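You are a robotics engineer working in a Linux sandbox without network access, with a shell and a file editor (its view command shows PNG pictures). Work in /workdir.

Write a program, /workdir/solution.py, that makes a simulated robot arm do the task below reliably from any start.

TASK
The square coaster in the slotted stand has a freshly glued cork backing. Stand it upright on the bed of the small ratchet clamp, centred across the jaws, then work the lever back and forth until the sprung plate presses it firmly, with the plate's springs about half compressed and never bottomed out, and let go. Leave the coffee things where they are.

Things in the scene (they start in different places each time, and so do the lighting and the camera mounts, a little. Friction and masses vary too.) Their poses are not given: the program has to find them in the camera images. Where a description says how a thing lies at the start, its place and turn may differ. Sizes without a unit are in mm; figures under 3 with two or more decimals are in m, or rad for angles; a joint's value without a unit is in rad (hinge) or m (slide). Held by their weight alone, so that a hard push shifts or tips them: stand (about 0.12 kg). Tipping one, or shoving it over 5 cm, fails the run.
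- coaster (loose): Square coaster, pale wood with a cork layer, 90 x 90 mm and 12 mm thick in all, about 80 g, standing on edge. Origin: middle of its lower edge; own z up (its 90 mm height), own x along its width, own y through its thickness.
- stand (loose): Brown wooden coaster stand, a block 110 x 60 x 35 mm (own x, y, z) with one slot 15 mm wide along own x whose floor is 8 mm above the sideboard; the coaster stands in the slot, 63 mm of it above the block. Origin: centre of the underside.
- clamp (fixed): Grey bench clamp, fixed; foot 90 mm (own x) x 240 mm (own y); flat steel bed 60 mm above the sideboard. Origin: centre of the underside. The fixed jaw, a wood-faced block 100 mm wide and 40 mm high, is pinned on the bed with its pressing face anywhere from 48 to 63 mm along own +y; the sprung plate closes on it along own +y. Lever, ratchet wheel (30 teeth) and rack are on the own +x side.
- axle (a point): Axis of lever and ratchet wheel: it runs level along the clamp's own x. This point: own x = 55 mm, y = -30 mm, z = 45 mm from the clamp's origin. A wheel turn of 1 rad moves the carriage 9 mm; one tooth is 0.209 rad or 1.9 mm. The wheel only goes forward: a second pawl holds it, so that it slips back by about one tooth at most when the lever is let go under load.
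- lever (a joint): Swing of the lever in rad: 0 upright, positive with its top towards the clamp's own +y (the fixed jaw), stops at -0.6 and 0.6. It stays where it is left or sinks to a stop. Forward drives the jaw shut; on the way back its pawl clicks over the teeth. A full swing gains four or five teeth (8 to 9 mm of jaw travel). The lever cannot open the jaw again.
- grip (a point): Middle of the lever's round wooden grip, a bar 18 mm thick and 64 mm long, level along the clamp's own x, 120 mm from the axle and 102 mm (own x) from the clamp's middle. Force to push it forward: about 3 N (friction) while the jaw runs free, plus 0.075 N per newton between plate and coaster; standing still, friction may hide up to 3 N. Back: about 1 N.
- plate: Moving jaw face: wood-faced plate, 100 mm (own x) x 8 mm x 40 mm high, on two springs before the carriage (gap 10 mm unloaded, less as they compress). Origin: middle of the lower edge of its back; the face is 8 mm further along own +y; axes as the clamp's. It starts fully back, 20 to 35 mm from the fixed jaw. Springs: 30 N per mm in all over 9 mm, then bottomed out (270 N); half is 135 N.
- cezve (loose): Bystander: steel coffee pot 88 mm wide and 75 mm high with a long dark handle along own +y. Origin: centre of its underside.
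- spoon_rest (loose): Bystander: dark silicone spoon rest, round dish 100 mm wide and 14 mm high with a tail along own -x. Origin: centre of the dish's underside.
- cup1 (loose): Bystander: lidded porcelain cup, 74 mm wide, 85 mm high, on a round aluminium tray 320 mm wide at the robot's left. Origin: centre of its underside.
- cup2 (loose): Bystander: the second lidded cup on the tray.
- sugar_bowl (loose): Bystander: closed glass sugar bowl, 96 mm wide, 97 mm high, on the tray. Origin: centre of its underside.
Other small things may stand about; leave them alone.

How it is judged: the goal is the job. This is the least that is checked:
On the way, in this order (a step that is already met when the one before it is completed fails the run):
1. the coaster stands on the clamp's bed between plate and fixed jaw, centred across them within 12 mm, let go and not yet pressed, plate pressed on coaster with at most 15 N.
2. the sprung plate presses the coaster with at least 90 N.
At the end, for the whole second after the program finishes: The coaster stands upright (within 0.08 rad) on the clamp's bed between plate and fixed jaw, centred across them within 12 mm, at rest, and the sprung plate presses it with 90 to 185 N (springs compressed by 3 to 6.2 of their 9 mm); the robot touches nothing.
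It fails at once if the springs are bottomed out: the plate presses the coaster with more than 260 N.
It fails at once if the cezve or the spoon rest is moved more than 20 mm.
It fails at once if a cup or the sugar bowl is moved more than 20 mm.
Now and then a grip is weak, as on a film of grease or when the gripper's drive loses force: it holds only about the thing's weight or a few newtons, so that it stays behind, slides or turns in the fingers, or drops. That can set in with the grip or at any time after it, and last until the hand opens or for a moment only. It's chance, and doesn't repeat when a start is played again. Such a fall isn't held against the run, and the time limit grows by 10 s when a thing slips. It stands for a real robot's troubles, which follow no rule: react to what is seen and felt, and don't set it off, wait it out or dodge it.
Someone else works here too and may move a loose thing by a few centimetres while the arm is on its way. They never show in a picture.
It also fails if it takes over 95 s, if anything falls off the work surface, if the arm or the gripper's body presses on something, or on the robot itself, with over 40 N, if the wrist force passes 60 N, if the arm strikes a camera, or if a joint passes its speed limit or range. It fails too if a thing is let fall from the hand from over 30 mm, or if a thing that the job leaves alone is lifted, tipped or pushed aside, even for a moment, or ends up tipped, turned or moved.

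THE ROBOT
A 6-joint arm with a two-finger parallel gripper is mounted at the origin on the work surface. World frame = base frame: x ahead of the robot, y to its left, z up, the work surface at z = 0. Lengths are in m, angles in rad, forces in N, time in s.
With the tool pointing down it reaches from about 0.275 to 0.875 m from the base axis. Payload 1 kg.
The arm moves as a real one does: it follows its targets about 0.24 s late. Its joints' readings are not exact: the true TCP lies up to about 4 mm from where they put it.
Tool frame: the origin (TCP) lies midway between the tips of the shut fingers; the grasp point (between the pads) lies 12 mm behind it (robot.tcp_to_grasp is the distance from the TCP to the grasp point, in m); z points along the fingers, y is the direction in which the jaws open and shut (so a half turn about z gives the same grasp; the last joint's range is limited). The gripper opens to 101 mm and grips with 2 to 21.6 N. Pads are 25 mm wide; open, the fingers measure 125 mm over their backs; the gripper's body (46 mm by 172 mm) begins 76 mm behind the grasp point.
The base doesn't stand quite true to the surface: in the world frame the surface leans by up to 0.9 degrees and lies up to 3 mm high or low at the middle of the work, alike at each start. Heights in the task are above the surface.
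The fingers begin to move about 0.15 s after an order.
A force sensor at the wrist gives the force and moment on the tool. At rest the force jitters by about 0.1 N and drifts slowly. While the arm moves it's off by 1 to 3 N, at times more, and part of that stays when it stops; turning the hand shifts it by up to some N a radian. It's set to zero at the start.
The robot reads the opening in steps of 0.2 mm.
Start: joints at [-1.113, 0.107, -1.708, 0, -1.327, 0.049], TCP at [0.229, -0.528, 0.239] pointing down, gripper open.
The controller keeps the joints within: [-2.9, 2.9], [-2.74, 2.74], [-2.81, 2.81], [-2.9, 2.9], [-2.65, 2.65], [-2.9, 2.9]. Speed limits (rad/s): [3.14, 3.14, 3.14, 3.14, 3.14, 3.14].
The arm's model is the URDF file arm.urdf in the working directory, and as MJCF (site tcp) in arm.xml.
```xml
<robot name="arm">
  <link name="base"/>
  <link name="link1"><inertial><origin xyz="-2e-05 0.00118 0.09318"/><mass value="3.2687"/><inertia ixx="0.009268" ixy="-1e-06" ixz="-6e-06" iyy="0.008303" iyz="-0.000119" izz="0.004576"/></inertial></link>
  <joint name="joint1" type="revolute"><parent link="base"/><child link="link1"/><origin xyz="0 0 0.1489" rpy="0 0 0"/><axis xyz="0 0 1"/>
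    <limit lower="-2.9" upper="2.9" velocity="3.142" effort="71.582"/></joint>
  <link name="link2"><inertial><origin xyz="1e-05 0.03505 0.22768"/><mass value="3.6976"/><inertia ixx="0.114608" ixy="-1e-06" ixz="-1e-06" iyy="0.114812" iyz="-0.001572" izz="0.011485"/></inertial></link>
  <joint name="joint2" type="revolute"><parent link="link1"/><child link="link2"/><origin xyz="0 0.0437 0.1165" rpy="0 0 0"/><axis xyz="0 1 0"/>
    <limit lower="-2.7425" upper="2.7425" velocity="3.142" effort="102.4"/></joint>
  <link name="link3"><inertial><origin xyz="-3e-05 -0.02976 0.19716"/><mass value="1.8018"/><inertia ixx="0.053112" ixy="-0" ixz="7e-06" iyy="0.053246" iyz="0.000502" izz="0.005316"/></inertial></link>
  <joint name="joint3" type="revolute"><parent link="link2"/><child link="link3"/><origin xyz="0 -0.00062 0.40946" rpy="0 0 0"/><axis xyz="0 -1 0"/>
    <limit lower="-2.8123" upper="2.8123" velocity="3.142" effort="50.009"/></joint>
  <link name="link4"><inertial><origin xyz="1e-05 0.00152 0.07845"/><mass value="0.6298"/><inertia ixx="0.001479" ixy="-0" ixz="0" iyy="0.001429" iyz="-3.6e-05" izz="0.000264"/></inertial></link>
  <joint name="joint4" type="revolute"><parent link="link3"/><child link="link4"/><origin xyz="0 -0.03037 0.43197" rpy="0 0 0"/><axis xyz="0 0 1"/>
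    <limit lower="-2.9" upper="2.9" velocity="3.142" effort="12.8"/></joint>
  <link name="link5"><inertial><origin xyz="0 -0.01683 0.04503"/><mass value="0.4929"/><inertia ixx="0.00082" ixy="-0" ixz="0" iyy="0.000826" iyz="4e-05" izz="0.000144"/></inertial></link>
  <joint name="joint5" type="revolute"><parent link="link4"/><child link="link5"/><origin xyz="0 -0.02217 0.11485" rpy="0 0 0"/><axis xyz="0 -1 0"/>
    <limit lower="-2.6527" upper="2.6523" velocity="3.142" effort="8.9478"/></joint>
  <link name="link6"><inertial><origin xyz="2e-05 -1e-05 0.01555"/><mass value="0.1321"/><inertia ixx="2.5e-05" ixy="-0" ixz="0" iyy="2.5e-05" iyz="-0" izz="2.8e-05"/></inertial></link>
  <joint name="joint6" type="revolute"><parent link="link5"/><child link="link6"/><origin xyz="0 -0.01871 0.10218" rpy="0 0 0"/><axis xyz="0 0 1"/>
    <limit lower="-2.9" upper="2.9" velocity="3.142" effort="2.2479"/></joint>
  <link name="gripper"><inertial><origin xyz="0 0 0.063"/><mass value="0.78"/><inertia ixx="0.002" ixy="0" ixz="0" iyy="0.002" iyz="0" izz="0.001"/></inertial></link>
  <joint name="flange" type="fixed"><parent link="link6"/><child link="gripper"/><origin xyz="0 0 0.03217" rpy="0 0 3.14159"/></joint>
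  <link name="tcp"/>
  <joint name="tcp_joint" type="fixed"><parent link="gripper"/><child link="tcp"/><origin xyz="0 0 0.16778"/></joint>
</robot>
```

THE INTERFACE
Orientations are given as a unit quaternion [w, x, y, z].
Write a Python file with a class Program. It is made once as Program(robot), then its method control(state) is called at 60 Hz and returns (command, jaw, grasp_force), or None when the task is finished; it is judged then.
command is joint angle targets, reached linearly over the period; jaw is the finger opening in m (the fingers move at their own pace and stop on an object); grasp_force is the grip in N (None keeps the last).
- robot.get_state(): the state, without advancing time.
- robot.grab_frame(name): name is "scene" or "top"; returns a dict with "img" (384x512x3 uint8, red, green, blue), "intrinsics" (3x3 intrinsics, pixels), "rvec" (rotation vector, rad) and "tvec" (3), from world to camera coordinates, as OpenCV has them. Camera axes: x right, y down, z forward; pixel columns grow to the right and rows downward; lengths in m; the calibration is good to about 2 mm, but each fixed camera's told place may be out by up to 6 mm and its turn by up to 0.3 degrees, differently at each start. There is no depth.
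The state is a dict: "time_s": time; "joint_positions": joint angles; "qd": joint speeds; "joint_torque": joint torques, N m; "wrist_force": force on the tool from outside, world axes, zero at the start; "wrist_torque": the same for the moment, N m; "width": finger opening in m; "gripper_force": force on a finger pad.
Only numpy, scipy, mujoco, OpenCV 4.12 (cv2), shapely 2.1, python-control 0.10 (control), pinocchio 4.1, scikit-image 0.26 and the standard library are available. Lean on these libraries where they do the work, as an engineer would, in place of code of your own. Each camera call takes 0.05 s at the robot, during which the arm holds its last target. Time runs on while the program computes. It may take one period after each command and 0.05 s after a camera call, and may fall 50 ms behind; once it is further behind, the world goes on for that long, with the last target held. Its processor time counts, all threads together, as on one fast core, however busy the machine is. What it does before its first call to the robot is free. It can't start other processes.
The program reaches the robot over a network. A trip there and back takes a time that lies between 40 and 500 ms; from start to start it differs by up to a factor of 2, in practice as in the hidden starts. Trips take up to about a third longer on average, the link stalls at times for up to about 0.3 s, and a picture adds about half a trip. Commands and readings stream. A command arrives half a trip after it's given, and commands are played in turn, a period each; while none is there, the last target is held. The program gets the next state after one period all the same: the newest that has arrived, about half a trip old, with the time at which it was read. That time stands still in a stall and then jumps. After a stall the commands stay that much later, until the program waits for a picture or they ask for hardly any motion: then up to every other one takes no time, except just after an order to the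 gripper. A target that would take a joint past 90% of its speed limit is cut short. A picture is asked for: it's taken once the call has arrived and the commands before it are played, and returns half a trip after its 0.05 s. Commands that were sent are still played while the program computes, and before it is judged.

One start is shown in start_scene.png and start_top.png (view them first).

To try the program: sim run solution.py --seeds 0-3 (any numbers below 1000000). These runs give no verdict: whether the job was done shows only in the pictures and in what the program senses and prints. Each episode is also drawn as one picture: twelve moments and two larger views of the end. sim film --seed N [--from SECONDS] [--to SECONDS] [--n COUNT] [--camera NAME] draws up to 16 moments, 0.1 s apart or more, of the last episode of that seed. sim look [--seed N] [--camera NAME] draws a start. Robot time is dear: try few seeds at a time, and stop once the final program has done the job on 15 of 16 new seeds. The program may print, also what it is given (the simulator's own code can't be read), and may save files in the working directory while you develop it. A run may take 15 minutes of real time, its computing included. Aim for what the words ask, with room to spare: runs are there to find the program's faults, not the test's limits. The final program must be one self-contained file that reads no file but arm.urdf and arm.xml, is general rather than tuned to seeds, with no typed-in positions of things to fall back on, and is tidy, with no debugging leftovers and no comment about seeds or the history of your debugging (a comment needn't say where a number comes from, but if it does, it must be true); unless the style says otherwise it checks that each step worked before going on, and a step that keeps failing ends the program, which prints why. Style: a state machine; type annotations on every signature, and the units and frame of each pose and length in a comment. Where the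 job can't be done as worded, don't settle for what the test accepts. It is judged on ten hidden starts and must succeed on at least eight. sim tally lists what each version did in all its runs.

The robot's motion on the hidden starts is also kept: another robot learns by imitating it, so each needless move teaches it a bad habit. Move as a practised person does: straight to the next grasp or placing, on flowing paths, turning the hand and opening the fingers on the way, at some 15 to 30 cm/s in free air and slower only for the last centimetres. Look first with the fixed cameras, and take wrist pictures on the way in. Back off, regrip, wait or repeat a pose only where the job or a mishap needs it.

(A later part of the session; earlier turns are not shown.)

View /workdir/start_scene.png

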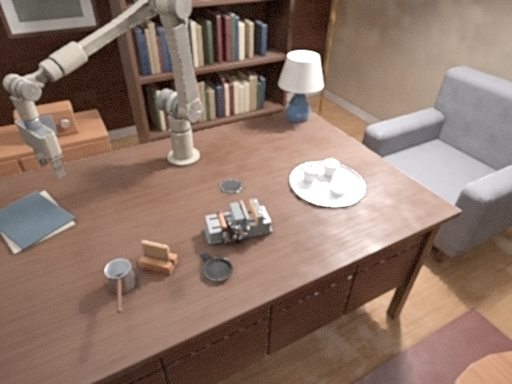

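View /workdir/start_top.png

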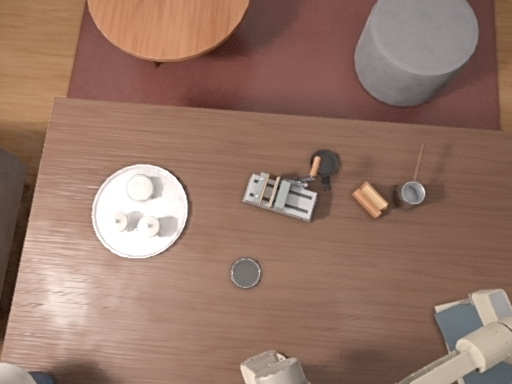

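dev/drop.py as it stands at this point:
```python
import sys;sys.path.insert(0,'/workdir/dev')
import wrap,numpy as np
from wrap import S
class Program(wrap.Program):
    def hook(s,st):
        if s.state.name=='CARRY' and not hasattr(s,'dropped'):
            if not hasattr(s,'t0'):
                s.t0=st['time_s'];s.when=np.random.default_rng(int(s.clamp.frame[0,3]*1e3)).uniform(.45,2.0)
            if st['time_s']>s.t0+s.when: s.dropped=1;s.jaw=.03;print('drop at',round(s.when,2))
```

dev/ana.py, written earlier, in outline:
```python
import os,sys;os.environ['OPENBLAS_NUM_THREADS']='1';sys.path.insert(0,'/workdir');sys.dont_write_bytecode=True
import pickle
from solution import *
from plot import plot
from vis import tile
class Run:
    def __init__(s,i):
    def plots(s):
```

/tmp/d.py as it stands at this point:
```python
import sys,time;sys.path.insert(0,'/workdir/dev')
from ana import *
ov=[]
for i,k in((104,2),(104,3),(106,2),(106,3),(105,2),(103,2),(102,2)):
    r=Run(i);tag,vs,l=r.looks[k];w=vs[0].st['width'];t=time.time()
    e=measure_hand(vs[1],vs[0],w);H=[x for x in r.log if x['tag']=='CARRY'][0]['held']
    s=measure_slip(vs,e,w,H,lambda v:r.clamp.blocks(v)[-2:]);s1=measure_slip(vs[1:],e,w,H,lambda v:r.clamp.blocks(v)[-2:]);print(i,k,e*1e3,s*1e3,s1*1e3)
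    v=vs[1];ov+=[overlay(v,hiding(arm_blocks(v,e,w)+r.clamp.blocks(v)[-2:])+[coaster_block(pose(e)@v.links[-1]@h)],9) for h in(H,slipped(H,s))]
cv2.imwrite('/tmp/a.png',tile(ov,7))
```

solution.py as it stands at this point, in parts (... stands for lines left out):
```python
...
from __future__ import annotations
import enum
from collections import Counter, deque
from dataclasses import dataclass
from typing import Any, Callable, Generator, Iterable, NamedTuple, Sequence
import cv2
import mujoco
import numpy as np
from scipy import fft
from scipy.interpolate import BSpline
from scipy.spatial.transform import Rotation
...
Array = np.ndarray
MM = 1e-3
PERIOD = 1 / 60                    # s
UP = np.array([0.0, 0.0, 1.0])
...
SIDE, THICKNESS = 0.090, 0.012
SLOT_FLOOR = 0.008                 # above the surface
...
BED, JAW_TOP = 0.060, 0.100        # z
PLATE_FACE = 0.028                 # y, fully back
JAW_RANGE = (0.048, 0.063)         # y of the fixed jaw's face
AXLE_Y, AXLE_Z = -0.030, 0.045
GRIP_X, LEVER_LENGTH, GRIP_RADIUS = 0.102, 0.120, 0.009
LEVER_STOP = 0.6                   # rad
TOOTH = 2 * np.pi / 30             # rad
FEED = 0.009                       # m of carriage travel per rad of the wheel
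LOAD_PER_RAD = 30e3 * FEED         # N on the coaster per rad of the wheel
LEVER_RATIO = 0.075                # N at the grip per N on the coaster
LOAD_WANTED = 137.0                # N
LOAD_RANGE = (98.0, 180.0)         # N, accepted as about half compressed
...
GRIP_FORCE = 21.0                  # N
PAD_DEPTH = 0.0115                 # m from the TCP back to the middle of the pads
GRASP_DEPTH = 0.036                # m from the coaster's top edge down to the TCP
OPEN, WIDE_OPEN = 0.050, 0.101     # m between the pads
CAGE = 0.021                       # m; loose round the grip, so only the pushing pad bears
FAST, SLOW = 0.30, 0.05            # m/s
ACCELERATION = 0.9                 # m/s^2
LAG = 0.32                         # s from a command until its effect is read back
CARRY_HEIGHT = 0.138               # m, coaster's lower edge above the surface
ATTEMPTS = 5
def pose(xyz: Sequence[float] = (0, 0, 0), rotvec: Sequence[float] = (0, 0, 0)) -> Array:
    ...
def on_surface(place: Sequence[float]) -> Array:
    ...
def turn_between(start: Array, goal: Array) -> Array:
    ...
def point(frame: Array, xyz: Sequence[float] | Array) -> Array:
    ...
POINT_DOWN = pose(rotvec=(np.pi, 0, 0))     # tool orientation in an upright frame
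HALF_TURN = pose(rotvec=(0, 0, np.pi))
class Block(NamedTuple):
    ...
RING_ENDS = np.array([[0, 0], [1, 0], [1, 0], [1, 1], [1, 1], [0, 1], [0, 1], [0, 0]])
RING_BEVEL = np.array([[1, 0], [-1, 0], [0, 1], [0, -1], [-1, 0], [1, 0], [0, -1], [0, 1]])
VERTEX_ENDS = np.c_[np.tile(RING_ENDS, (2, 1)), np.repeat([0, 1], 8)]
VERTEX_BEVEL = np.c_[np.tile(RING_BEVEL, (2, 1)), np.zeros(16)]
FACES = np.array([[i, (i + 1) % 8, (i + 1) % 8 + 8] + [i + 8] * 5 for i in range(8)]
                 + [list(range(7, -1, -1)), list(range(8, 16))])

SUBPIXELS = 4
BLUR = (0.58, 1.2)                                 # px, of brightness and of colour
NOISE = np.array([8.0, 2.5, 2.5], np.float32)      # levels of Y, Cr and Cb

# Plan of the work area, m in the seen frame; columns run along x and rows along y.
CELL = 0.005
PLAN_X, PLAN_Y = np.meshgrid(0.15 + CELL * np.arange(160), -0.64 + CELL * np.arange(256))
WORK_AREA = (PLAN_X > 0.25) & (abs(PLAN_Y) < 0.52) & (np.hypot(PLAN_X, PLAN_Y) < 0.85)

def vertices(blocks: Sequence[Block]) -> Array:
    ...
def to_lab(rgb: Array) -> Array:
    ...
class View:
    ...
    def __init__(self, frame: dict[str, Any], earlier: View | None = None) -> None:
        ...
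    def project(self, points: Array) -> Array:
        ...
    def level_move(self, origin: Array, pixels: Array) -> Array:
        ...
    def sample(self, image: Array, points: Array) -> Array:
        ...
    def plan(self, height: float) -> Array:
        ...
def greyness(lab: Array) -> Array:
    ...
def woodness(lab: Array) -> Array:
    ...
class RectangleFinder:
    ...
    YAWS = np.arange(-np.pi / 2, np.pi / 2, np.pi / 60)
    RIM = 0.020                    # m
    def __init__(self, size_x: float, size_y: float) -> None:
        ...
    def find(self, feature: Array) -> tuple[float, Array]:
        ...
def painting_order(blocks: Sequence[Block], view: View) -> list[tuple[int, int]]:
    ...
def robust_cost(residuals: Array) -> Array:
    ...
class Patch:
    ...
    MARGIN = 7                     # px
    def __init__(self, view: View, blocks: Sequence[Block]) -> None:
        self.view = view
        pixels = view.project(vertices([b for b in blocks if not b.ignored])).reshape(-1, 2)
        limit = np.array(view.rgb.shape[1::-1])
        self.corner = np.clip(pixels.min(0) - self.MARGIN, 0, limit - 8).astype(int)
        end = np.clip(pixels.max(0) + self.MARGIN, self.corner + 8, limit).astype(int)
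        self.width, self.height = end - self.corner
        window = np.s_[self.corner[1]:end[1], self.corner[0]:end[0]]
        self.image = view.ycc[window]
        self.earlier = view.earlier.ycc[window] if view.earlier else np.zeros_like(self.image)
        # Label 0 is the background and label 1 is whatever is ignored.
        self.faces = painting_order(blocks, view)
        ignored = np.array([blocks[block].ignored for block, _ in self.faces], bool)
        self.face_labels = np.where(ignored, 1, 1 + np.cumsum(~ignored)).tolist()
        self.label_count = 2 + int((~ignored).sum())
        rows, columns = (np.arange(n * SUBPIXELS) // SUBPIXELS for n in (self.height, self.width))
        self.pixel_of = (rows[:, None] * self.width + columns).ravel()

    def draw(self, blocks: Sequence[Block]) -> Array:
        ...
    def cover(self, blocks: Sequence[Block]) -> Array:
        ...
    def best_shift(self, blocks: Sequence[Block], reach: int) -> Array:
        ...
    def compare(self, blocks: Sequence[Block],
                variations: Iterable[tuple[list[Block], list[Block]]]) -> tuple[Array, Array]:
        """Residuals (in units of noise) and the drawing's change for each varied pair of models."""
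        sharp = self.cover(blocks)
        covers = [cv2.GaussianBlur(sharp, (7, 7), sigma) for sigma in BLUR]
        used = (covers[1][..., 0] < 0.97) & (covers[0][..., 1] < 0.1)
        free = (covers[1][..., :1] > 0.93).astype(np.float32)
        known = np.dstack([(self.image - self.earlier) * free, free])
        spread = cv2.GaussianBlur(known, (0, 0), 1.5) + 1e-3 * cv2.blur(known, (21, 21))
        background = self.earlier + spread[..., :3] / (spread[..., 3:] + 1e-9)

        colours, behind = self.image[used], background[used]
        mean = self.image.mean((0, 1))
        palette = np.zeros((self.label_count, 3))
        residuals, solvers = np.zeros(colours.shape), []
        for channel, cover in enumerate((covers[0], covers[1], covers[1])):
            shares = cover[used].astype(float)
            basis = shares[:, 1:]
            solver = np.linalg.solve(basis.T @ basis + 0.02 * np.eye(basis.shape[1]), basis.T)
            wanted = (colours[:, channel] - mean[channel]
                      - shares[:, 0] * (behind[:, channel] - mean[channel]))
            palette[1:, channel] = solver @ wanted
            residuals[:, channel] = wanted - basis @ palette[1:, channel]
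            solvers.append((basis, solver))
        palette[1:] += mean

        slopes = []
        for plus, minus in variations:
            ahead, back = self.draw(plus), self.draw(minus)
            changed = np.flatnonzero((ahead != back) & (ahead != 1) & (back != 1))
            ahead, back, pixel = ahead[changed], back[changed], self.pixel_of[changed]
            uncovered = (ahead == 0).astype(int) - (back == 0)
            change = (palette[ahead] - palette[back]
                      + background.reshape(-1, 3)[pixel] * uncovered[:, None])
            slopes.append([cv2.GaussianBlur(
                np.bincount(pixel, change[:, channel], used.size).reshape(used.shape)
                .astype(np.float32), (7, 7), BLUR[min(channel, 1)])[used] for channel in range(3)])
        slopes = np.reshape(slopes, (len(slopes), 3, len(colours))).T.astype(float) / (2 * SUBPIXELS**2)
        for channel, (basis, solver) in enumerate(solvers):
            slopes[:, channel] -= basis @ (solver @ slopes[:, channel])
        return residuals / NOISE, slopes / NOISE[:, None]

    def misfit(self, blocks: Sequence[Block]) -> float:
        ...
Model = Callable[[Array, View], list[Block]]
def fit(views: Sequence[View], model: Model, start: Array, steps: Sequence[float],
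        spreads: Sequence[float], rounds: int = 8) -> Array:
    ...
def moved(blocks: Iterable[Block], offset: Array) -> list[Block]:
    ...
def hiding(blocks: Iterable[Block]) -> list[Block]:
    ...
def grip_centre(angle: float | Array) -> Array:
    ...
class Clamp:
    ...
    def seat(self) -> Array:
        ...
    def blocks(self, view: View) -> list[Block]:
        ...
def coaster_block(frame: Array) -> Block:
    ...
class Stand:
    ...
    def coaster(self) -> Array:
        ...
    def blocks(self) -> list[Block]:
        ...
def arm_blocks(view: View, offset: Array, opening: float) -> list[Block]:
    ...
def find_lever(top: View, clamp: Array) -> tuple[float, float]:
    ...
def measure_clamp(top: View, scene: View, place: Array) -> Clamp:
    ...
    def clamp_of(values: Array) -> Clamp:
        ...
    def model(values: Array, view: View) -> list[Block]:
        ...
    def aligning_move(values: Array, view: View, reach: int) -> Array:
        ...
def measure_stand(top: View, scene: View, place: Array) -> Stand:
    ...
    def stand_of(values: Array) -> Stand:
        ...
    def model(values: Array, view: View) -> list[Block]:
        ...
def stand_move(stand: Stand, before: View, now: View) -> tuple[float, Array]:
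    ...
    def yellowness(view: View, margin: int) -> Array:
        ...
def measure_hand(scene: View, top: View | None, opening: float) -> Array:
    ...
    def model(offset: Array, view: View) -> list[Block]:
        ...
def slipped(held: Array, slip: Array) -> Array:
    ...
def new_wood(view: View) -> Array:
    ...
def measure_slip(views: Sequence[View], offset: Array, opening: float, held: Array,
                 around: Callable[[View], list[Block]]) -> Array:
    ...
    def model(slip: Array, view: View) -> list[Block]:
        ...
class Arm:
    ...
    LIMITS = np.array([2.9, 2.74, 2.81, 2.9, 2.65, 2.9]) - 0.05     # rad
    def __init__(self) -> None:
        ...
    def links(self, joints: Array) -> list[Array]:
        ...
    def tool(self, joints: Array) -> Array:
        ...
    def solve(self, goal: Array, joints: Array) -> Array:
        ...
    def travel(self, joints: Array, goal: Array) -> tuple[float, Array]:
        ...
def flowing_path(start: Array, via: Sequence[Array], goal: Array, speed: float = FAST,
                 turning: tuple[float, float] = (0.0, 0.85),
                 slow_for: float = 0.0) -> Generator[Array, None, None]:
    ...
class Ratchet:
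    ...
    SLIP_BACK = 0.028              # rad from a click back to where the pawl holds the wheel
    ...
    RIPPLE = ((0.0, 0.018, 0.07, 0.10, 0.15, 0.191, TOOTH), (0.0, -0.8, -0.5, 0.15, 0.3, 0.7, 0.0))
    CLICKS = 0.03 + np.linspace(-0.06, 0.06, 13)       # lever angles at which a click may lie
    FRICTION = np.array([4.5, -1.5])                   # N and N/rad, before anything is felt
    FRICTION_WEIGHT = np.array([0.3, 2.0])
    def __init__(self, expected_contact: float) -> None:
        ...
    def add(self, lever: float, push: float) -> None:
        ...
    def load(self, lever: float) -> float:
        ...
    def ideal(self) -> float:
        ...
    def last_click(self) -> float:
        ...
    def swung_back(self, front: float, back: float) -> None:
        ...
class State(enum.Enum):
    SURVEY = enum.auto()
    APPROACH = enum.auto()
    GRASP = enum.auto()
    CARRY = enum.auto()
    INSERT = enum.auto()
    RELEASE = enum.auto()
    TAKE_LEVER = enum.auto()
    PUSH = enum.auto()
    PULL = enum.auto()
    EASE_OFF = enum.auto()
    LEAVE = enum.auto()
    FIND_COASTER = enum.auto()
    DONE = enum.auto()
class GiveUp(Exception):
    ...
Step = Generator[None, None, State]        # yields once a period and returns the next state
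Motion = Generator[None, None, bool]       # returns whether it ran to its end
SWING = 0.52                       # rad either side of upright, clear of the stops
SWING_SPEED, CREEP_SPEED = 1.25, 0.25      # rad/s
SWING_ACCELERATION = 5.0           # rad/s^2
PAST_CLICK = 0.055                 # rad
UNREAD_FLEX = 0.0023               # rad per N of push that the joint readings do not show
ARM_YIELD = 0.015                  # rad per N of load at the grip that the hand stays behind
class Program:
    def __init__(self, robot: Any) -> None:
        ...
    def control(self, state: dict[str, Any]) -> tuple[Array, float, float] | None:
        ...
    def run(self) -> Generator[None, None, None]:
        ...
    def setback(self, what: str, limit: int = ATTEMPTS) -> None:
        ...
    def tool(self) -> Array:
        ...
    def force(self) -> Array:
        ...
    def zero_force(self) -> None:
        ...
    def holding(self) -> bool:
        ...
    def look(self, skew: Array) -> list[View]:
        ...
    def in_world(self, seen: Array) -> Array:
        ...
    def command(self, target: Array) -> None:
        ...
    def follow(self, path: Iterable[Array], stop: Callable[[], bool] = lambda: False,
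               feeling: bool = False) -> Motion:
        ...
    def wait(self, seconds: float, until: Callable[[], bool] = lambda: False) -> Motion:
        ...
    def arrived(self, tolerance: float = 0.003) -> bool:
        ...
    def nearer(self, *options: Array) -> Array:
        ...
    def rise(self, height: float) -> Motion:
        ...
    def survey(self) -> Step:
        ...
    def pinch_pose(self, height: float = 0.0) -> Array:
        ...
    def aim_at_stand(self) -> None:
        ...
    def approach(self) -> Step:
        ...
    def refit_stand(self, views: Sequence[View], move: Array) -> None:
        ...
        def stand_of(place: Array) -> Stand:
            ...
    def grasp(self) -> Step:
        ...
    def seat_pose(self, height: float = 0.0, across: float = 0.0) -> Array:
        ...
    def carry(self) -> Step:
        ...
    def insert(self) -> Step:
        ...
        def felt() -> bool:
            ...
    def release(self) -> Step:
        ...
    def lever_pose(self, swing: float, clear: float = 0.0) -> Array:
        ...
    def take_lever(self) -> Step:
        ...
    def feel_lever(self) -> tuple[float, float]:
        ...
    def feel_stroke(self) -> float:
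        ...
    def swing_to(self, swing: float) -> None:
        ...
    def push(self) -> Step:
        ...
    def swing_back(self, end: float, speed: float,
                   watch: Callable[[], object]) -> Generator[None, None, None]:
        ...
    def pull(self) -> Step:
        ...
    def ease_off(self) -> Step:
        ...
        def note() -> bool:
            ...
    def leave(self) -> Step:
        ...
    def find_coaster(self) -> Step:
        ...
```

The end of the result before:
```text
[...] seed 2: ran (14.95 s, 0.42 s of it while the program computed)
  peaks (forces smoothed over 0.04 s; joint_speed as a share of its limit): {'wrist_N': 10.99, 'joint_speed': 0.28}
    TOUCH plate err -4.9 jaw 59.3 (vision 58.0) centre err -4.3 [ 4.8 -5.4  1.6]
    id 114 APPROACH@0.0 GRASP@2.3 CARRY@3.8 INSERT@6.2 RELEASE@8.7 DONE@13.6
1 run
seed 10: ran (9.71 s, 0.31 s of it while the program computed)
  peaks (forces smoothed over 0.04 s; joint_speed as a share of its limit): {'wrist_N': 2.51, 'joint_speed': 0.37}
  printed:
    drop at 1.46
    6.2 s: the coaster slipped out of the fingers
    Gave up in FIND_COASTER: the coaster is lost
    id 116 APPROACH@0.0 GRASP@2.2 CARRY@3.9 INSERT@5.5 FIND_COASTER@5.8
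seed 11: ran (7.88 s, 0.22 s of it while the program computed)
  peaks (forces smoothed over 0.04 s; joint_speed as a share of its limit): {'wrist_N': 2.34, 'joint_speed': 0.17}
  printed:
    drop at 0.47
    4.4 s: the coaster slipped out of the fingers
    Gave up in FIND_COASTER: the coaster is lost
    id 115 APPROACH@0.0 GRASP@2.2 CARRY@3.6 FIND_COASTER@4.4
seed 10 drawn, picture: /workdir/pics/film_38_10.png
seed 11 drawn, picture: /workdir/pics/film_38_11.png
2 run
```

```bash
cd /workdir; sim run dev/drop.py --seeds 12-19 | grep -e drop -e id -e slipped; cat > /tmp/d.py <<'E'
import sys,time;sys.path.insert(0,'/workdir/dev')
from ana import *
ov=[]
for i in (114,113,109):
    r=Run(i);tag,vs,l=r.looks[2];w=vs[0].st['width'];e=measure_hand(vs[1],vs[0],w)
    print(i,e*1e3,'scene only',measure_hand(vs[1],None,w)*1e3, 'top only',fit(vs[:1],lambda p,v:arm_blocks(v,p,w),e,[MM]*3,[.01,.01,.0002])*1e3,vs[0].st['qd']*100,vs[1].st['qd']*100)
    ov+=[overlay(v,arm_blocks(v,e,w)+[coaster_block(pose(e)@v.links[-1]@l['held'])]+r.clamp.blocks(v),7) for v in vs]
cv2.imwrite('/tmp/a.png',tile(ov[:4],4))
ims=[]
for i in [111]+list(range(115,125)):
    r=Run(i);tag,vs,l=r.looks[-1];print(i,tag)
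    ims.append(np.hstack([vs[0].rgb[100:300,190:450,::-1],vs[1].rgb[140:340,80:340,::-1]]))
cv2.imwrite('/tmp/b.png',cv2.resize(tile(ims,3),None,fx=1.3,fy=1.3,interpolation=cv2.INTER_CUBIC))
E
python /tmp/d.py
```

View /tmp/a.png

View /tmp/b.png

```text
    drop at 1.99
    6.3 s: the coaster slipped out of the fingers
    id 118 APPROACH@0.0 GRASP@2.5 CARRY@4.0 FIND_COASTER@6.3
    drop at 0.5
    4.8 s: the coaster slipped out of the fingers
    id 117 APPROACH@0.0 GRASP@2.5 CARRY@4.0 FIND_COASTER@4.8
    drop at 1.69
    6.3 s: the coaster slipped out of the fingers
    id 120 APPROACH@0.0 GRASP@2.6 CARRY@4.2 FIND_COASTER@6.3
    drop at 1.17
    5.7 s: the coaster slipped out of the fingers
    id 119 APPROACH@0.0 GRASP@2.6 CARRY@4.1 FIND_COASTER@5.7
    drop at 0.76
    5.0 s: the coaster slipped out of the fingers
    id 121 APPROACH@0.0 GRASP@2.5 CARRY@3.9 FIND_COASTER@5.0
    drop at 0.56
    4.5 s: the coaster slipped out of the fingers
    id 122 APPROACH@0.0 GRASP@2.1 CARRY@3.6 FIND_COASTER@4.5
    drop at 1.46
    5.9 s: the coaster slipped out of the fingers
    id 123 APPROACH@0.0 GRASP@2.3 CARRY@4.1 FIND_COASTER@5.9
    drop at 1.04
    5.2 s: the coaster slipped out of the fingers
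    id 124 APPROACH@0.0 GRASP@2.1 CARRY@3.8 FIND_COASTER@5.2
114 [ 4.8 -5.4  1.6] scene only [ 2.9 -5.5  0. ] top only [ 5.7 -1.6  1.6] [ 2.4  3.8  3.6 -0.2 -0.   2.9] [ 0.7  1.2  0.9 -0.2  0.   0.7]
113 [ 6.3 -1.9  2.4] scene only [2.8 0.1 0.1] top only [ 6.4 -1.7  2.4] [ 4.   3.8  2.  -0.4  1.   5.1] [ 1.6  1.7  1.  -0.1  0.3  2. ]
109 [-2.9 -3.2  1.3] scene only [-4.7 -0.8  0. ] top only [-3.2 -4.9  1.3] [ 3.8  4.   3.  -0.5  0.2  5. ] [ 1.2  1.3  1.  -0.1  0.2  1.6]
111 FIND_COASTER
115 FIND_COASTER
116 FIND_COASTER
117 FIND_COASTER
118 FIND_COASTER
119 FIND_COASTER
120 FIND_COASTER
121 FIND_COASTER
122 FIND_COASTER
123 FIND_COASTER
124 FIND_COASTER
```

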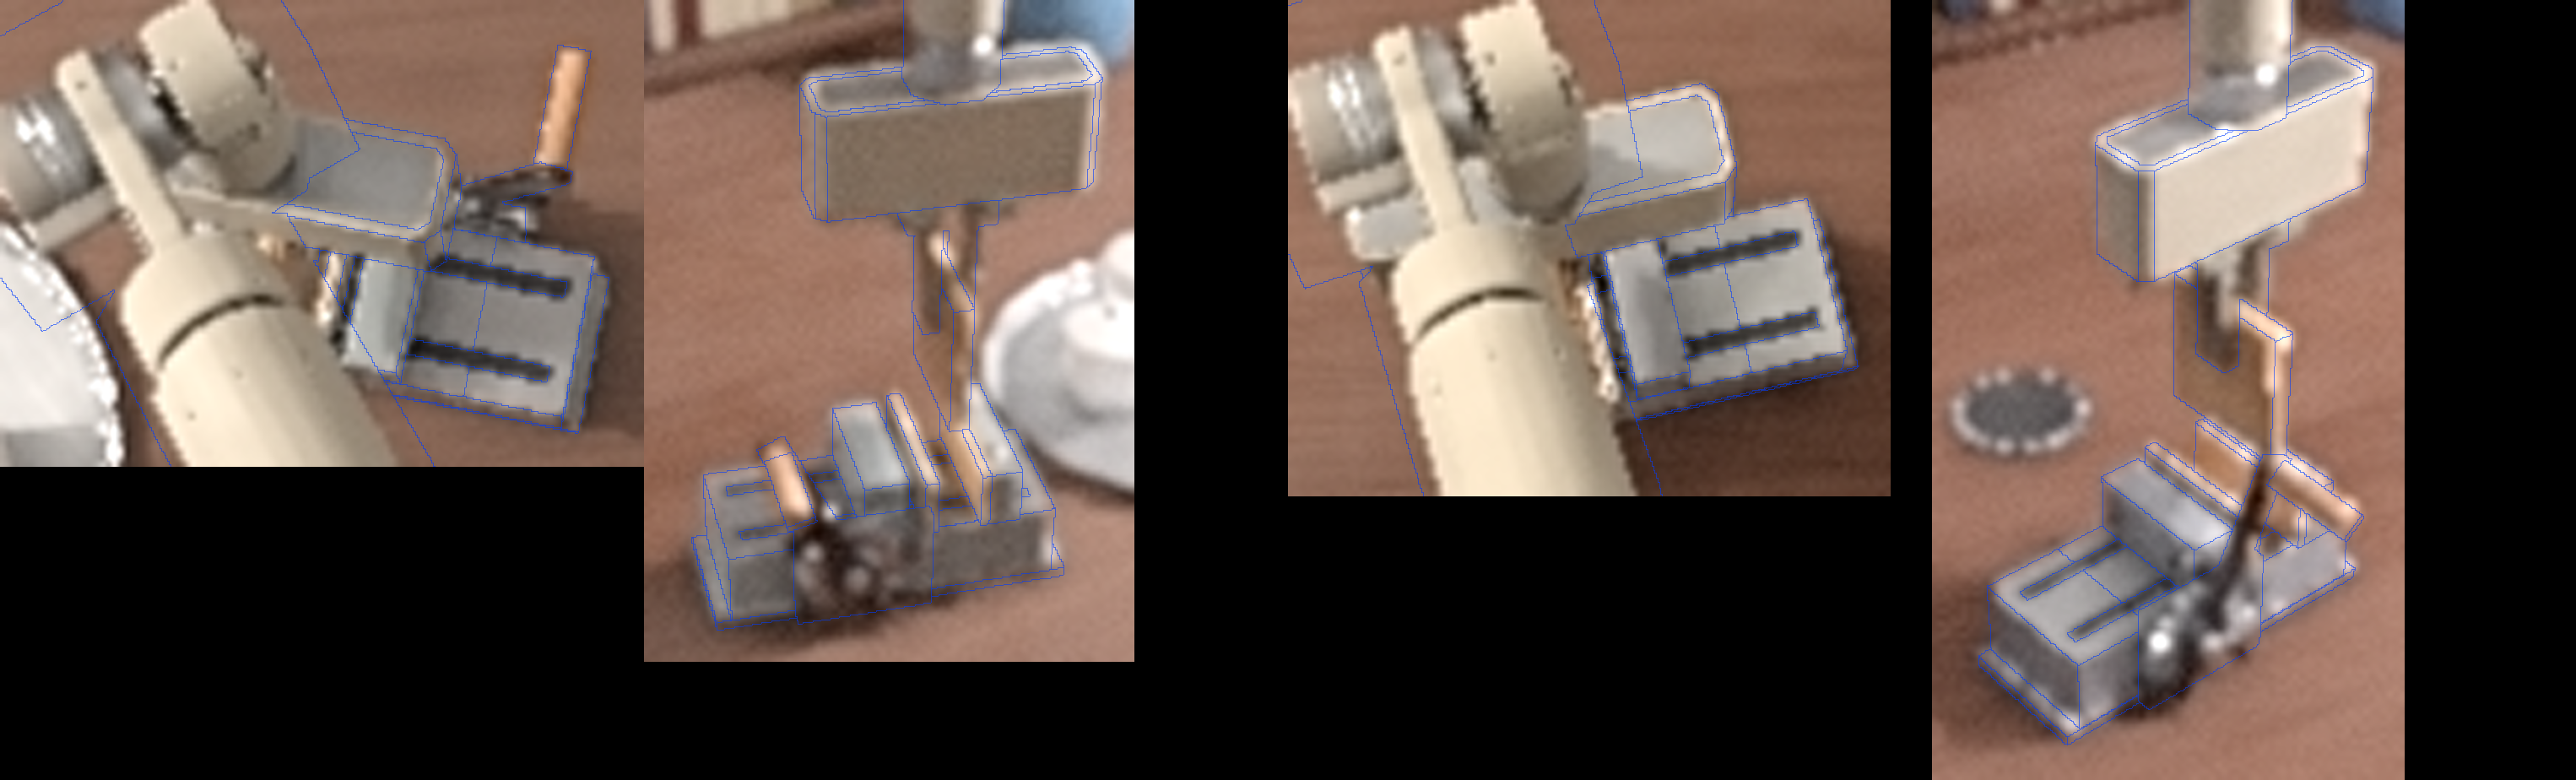

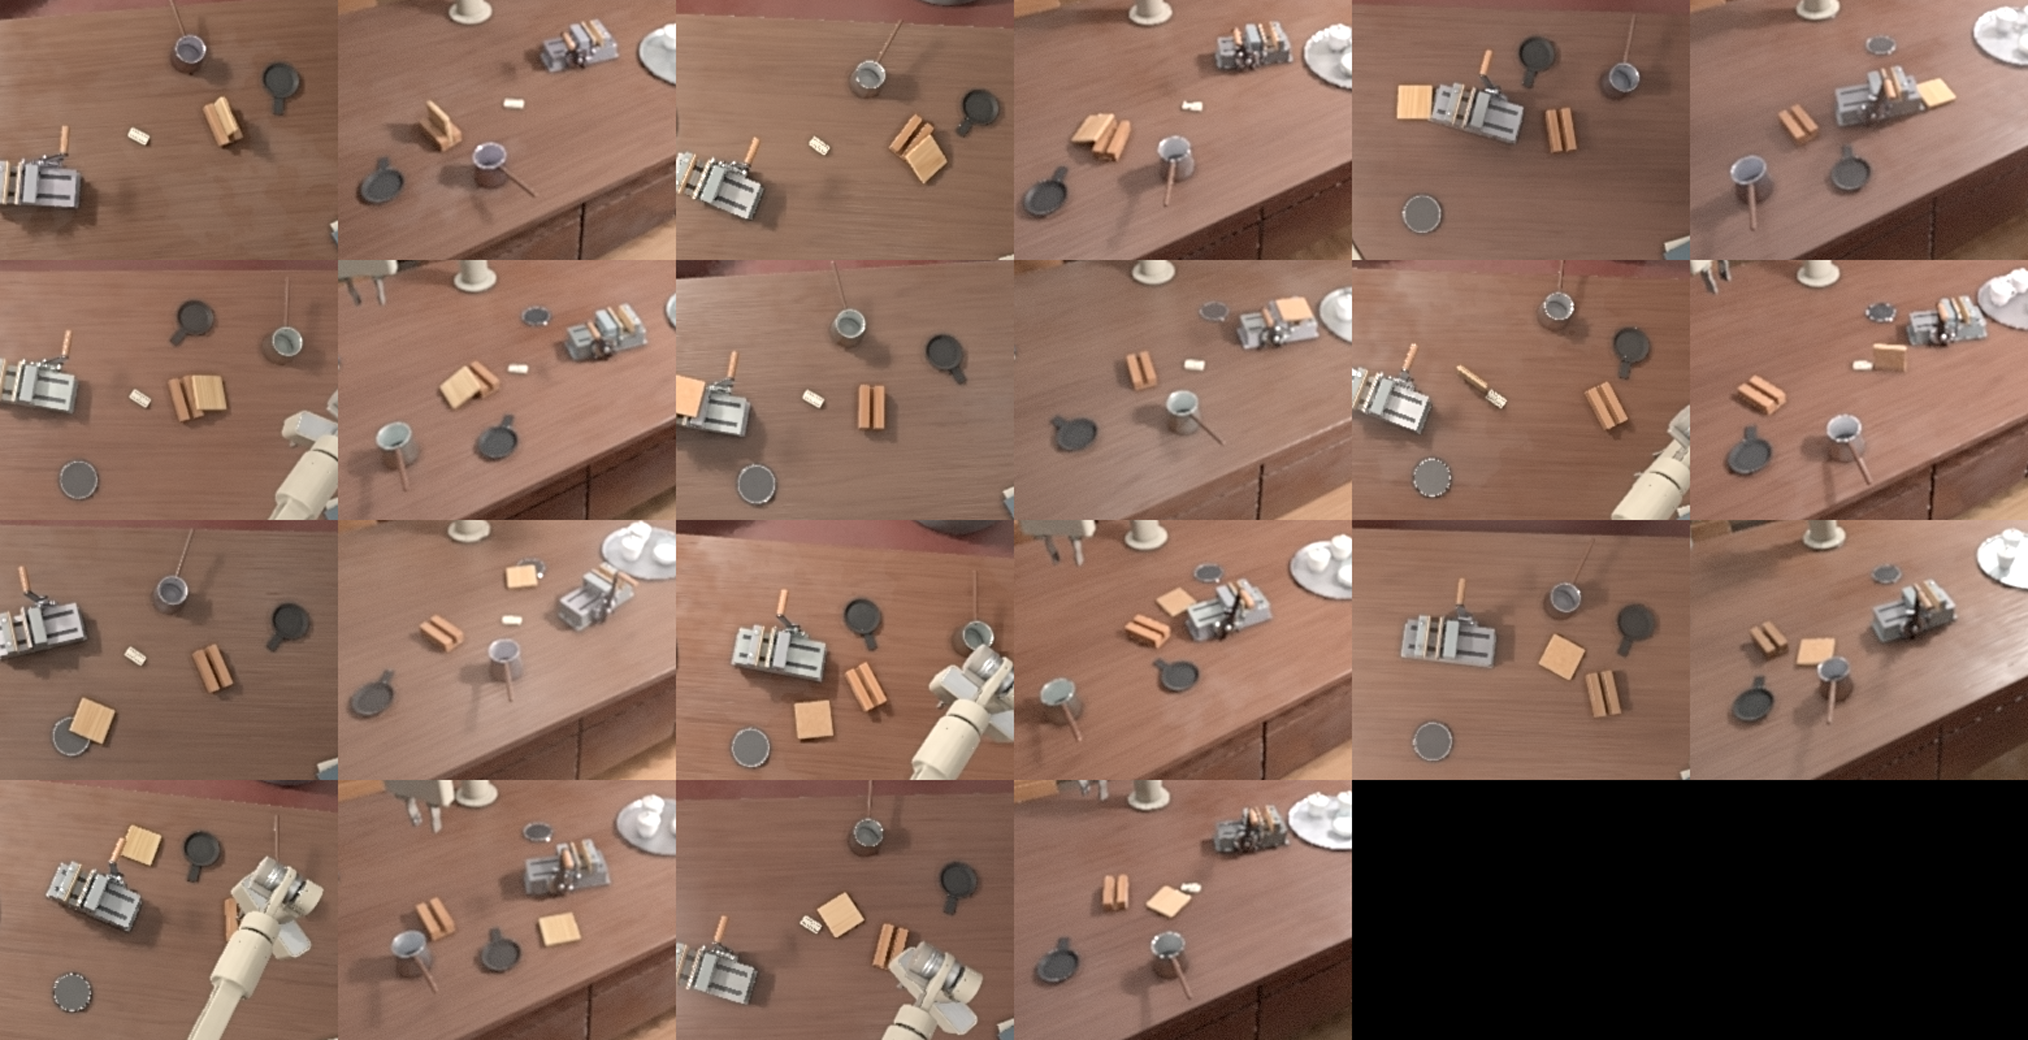

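```bash
cd /workdir; python - <<'E'
exec(open('/workdir/dev/ed.py').read())
rep('''        self.label_count = 2 + int((~ignored).sum())
''','''        self.label_count = 2 + int((~ignored).sum())
        owners = np.r_[-1, np.array(self.faces).reshape(-1, 2)[~ignored, 0]]
        alike = owners[:, None] == owners
        self.unlikeness = np.eye(len(owners)) - alike / alike.sum(1)
''')
rep('''            solver = np.linalg.solve(basis.T @ basis + 0.02 * np.eye(basis.shape[1]), basis.T)
''','''            solver = np.linalg.solve(basis.T @ basis + 0.01 * np.eye(basis.shape[1])
                                     + LIKENESS[min(channel, 1)] * self.unlikeness, basis.T)
''')
rep('''NOISE = np.array''','''LIKENESS = (0.0, 10.0)                             # px; how firmly a block's faces share them
NOISE = np.array''')
save()
E
cat > dev/cal.py <<'E'
from ana import *
import solution as S
from multiprocessing import Pool
GT={110:-1.4,109:1.1,108:0,112:.9,113:-1.2,114:-4.4,105:0,102:0}
R={i:Run(i) for i in GT}
orig=S.arm_blocks
def geom(g):
    def ab(view,offset,opening):
        b=orig(view,offset,opening);top,bot,hx,hy,c,rim=g
        b[0]=Block(b[0].frame,(-hx,hx),(-hy,hy),(-top,-bot),c);b[1]=Block(b[0].frame,(-hx+rim,hx-rim),(-hy+rim,hy-rim),(-top-.1,-top),4)
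        b[2]=b[2]._replace(z=(-290,-top-.1));b[3]=b[3]._replace(z=(-bot,-75));return b
    return ab
def one(a):
    i,g,lk=a;S.LIKENESS=lk;r=R[i];tag,vs,l=r.looks[2];w=vs[0].st['width'];y=r.clamp.frame[:3,1]
    true=l['off']@y*1e3-GT[i];S.arm_blocks=geom(g);e=S.measure_hand(vs[1],vs[0],w)
    p=S.fit(vs,lambda p,v:geom(p[3:])(v,p[:3],w),np.r_[e,g],[MM]*3+[1]*6,[.01,.01,.001,3,3,3,3,3,2],12)
    # each camera on its own
    et=S.fit(vs[:1],lambda p,v:geom(g)(v,p,w),e,[MM]*3,[.01,.01,.0001]);es=S.fit(vs[1:],lambda p,v:geom(g)(v,p,w),e,[MM]*3,[.01,.01,.0001])
    return [x@y*1e3-true for x in(e,et,es)]+[e[2]*1e3],p[3:]
if __name__=='__main__':
  with Pool(4) as P:
    for lk in((0,0),(0,10),(0.3,30),(1,100)):
        g=np.array([166,97,23,86,6,5.])
        for it in range(2):
            o=P.map(one,[(i,g,lk) for i in GT]);E=np.array([x[0] for x in o]).T;G=np.array([x[1] for x in o])
            print(lk,g,'err',E[0],'sd',E[:3].std(1),'mean',E.mean(1),'\n      top',E[1],'scene',E[2]);g=np.median(G,0)
E
python dev/cal.py
```

```text
(0, 0) [166.  97.  23.  86.   6.   5.] err [-1.4  1.1 -0.   0.9 -1.2 -4.4  0.   0.2] sd [1.6 0.8 1.8] mean [-0.6 -0.3 -0.2  1.2] 
      top [ 0.8 -0.6  0.9 -1.5 -1.  -0.5 -0.7 -0.2] scene [-1.8  1.7 -0.   2.4 -1.3 -3.6  0.7  0.2]
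(0, 0) [166.5  96.2  23.1  86.3   8.8   5.2] err [-0.8  1.  -0.1  0.4 -1.3 -2.7 -0.8 -0.8] sd [1.  0.4 1.5] mean [-0.6 -0.8 -0.4  1. ] 
      top [-0.1 -0.8 -0.2 -1.4 -1.3 -1.1 -1.  -0.5] scene [-0.8  1.7 -0.   1.9 -1.4 -3.2 -0.7 -0.9]
(0, 10) [166.  97.  23.  86.   6.   5.] err [-1.2  1.1  0.   0.9 -1.3 -4.2 -0.  -0. ] sd [1.6 0.7 1.9] mean [-0.6 -0.3 -0.3  1.1] 
      top [ 0.7 -0.6  0.9 -1.5 -1.  -0.4 -0.5 -0.2] scene [-1.8  1.7 -0.   2.5 -1.3 -4.   0.6 -0. ]
(0, 10) [166.4  96.2  23.   86.2   8.9   5.1] err [-0.8  1.  -0.2  0.4 -1.4 -2.7 -0.9 -0.7] sd [1.  0.4 1.4] mean [-0.7 -0.9 -0.5  1.1] 
      top [-0.3 -0.9 -0.2 -1.4 -1.4 -1.2 -1.2 -0.6] scene [-0.8  1.6 -0.1  1.4 -1.6 -2.9 -0.6 -0.9]
(0.3, 30) [166.  97.  23.  86.   6.   5.] err [-1.2  1.2  0.1  1.  -1.3 -3.7  0.1 -0. ] sd [1.5 0.7 1.8] mean [-0.5 -0.3 -0.3  1.2] 
      top [ 0.6 -0.6  0.8 -1.5 -1.  -0.5 -0.4 -0.2] scene [-1.8  1.3  0.1  2.5 -1.4 -3.8  0.4  0. ]
(0.3, 30) [166.3  96.   22.9  86.    8.8   4.9] err [-0.8  0.6 -0.2  0.5 -1.4 -2.6 -0.9 -0.7] sd [1.  0.4 1.5] mean [-0.7 -1.  -0.4  1.2] 
      top [-0.4 -1.1 -0.4 -1.6 -1.4 -1.3 -0.9 -0.7] scene [-0.8  1.7 -0.2  2.2 -1.5 -2.9 -0.8 -0.7]
(1, 100) [166.  97.  23.  86.   6.   5.] err [-1.1  1.2  0.3  0.9 -1.3 -3.2  0.1  0.1] sd [1.3 0.7 1.8] mean [-0.4 -0.4 -0.1  1.2] 
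      top [ 0.5 -0.6  0.8 -1.4 -0.9 -0.4 -0.5 -0.2] scene [-1.5  2.3  0.2  2.3 -1.2 -3.4  0.7  0.2]
(1, 100) [166.4  96.1  23.   85.9   8.7   4.6] err [-0.7  0.9 -0.3  0.6 -1.5 -2.4 -0.7 -0.6] sd [1.  0.5 1.5] mean [-0.6 -1.  -0.3  1.1] 
      top [-0.3 -1.1 -0.5 -1.7 -1.5 -1.3 -0.9 -0.8] scene [-0.7  2.  -0.4  2.2 -1.5 -2.7 -0.4 -0.5]
```

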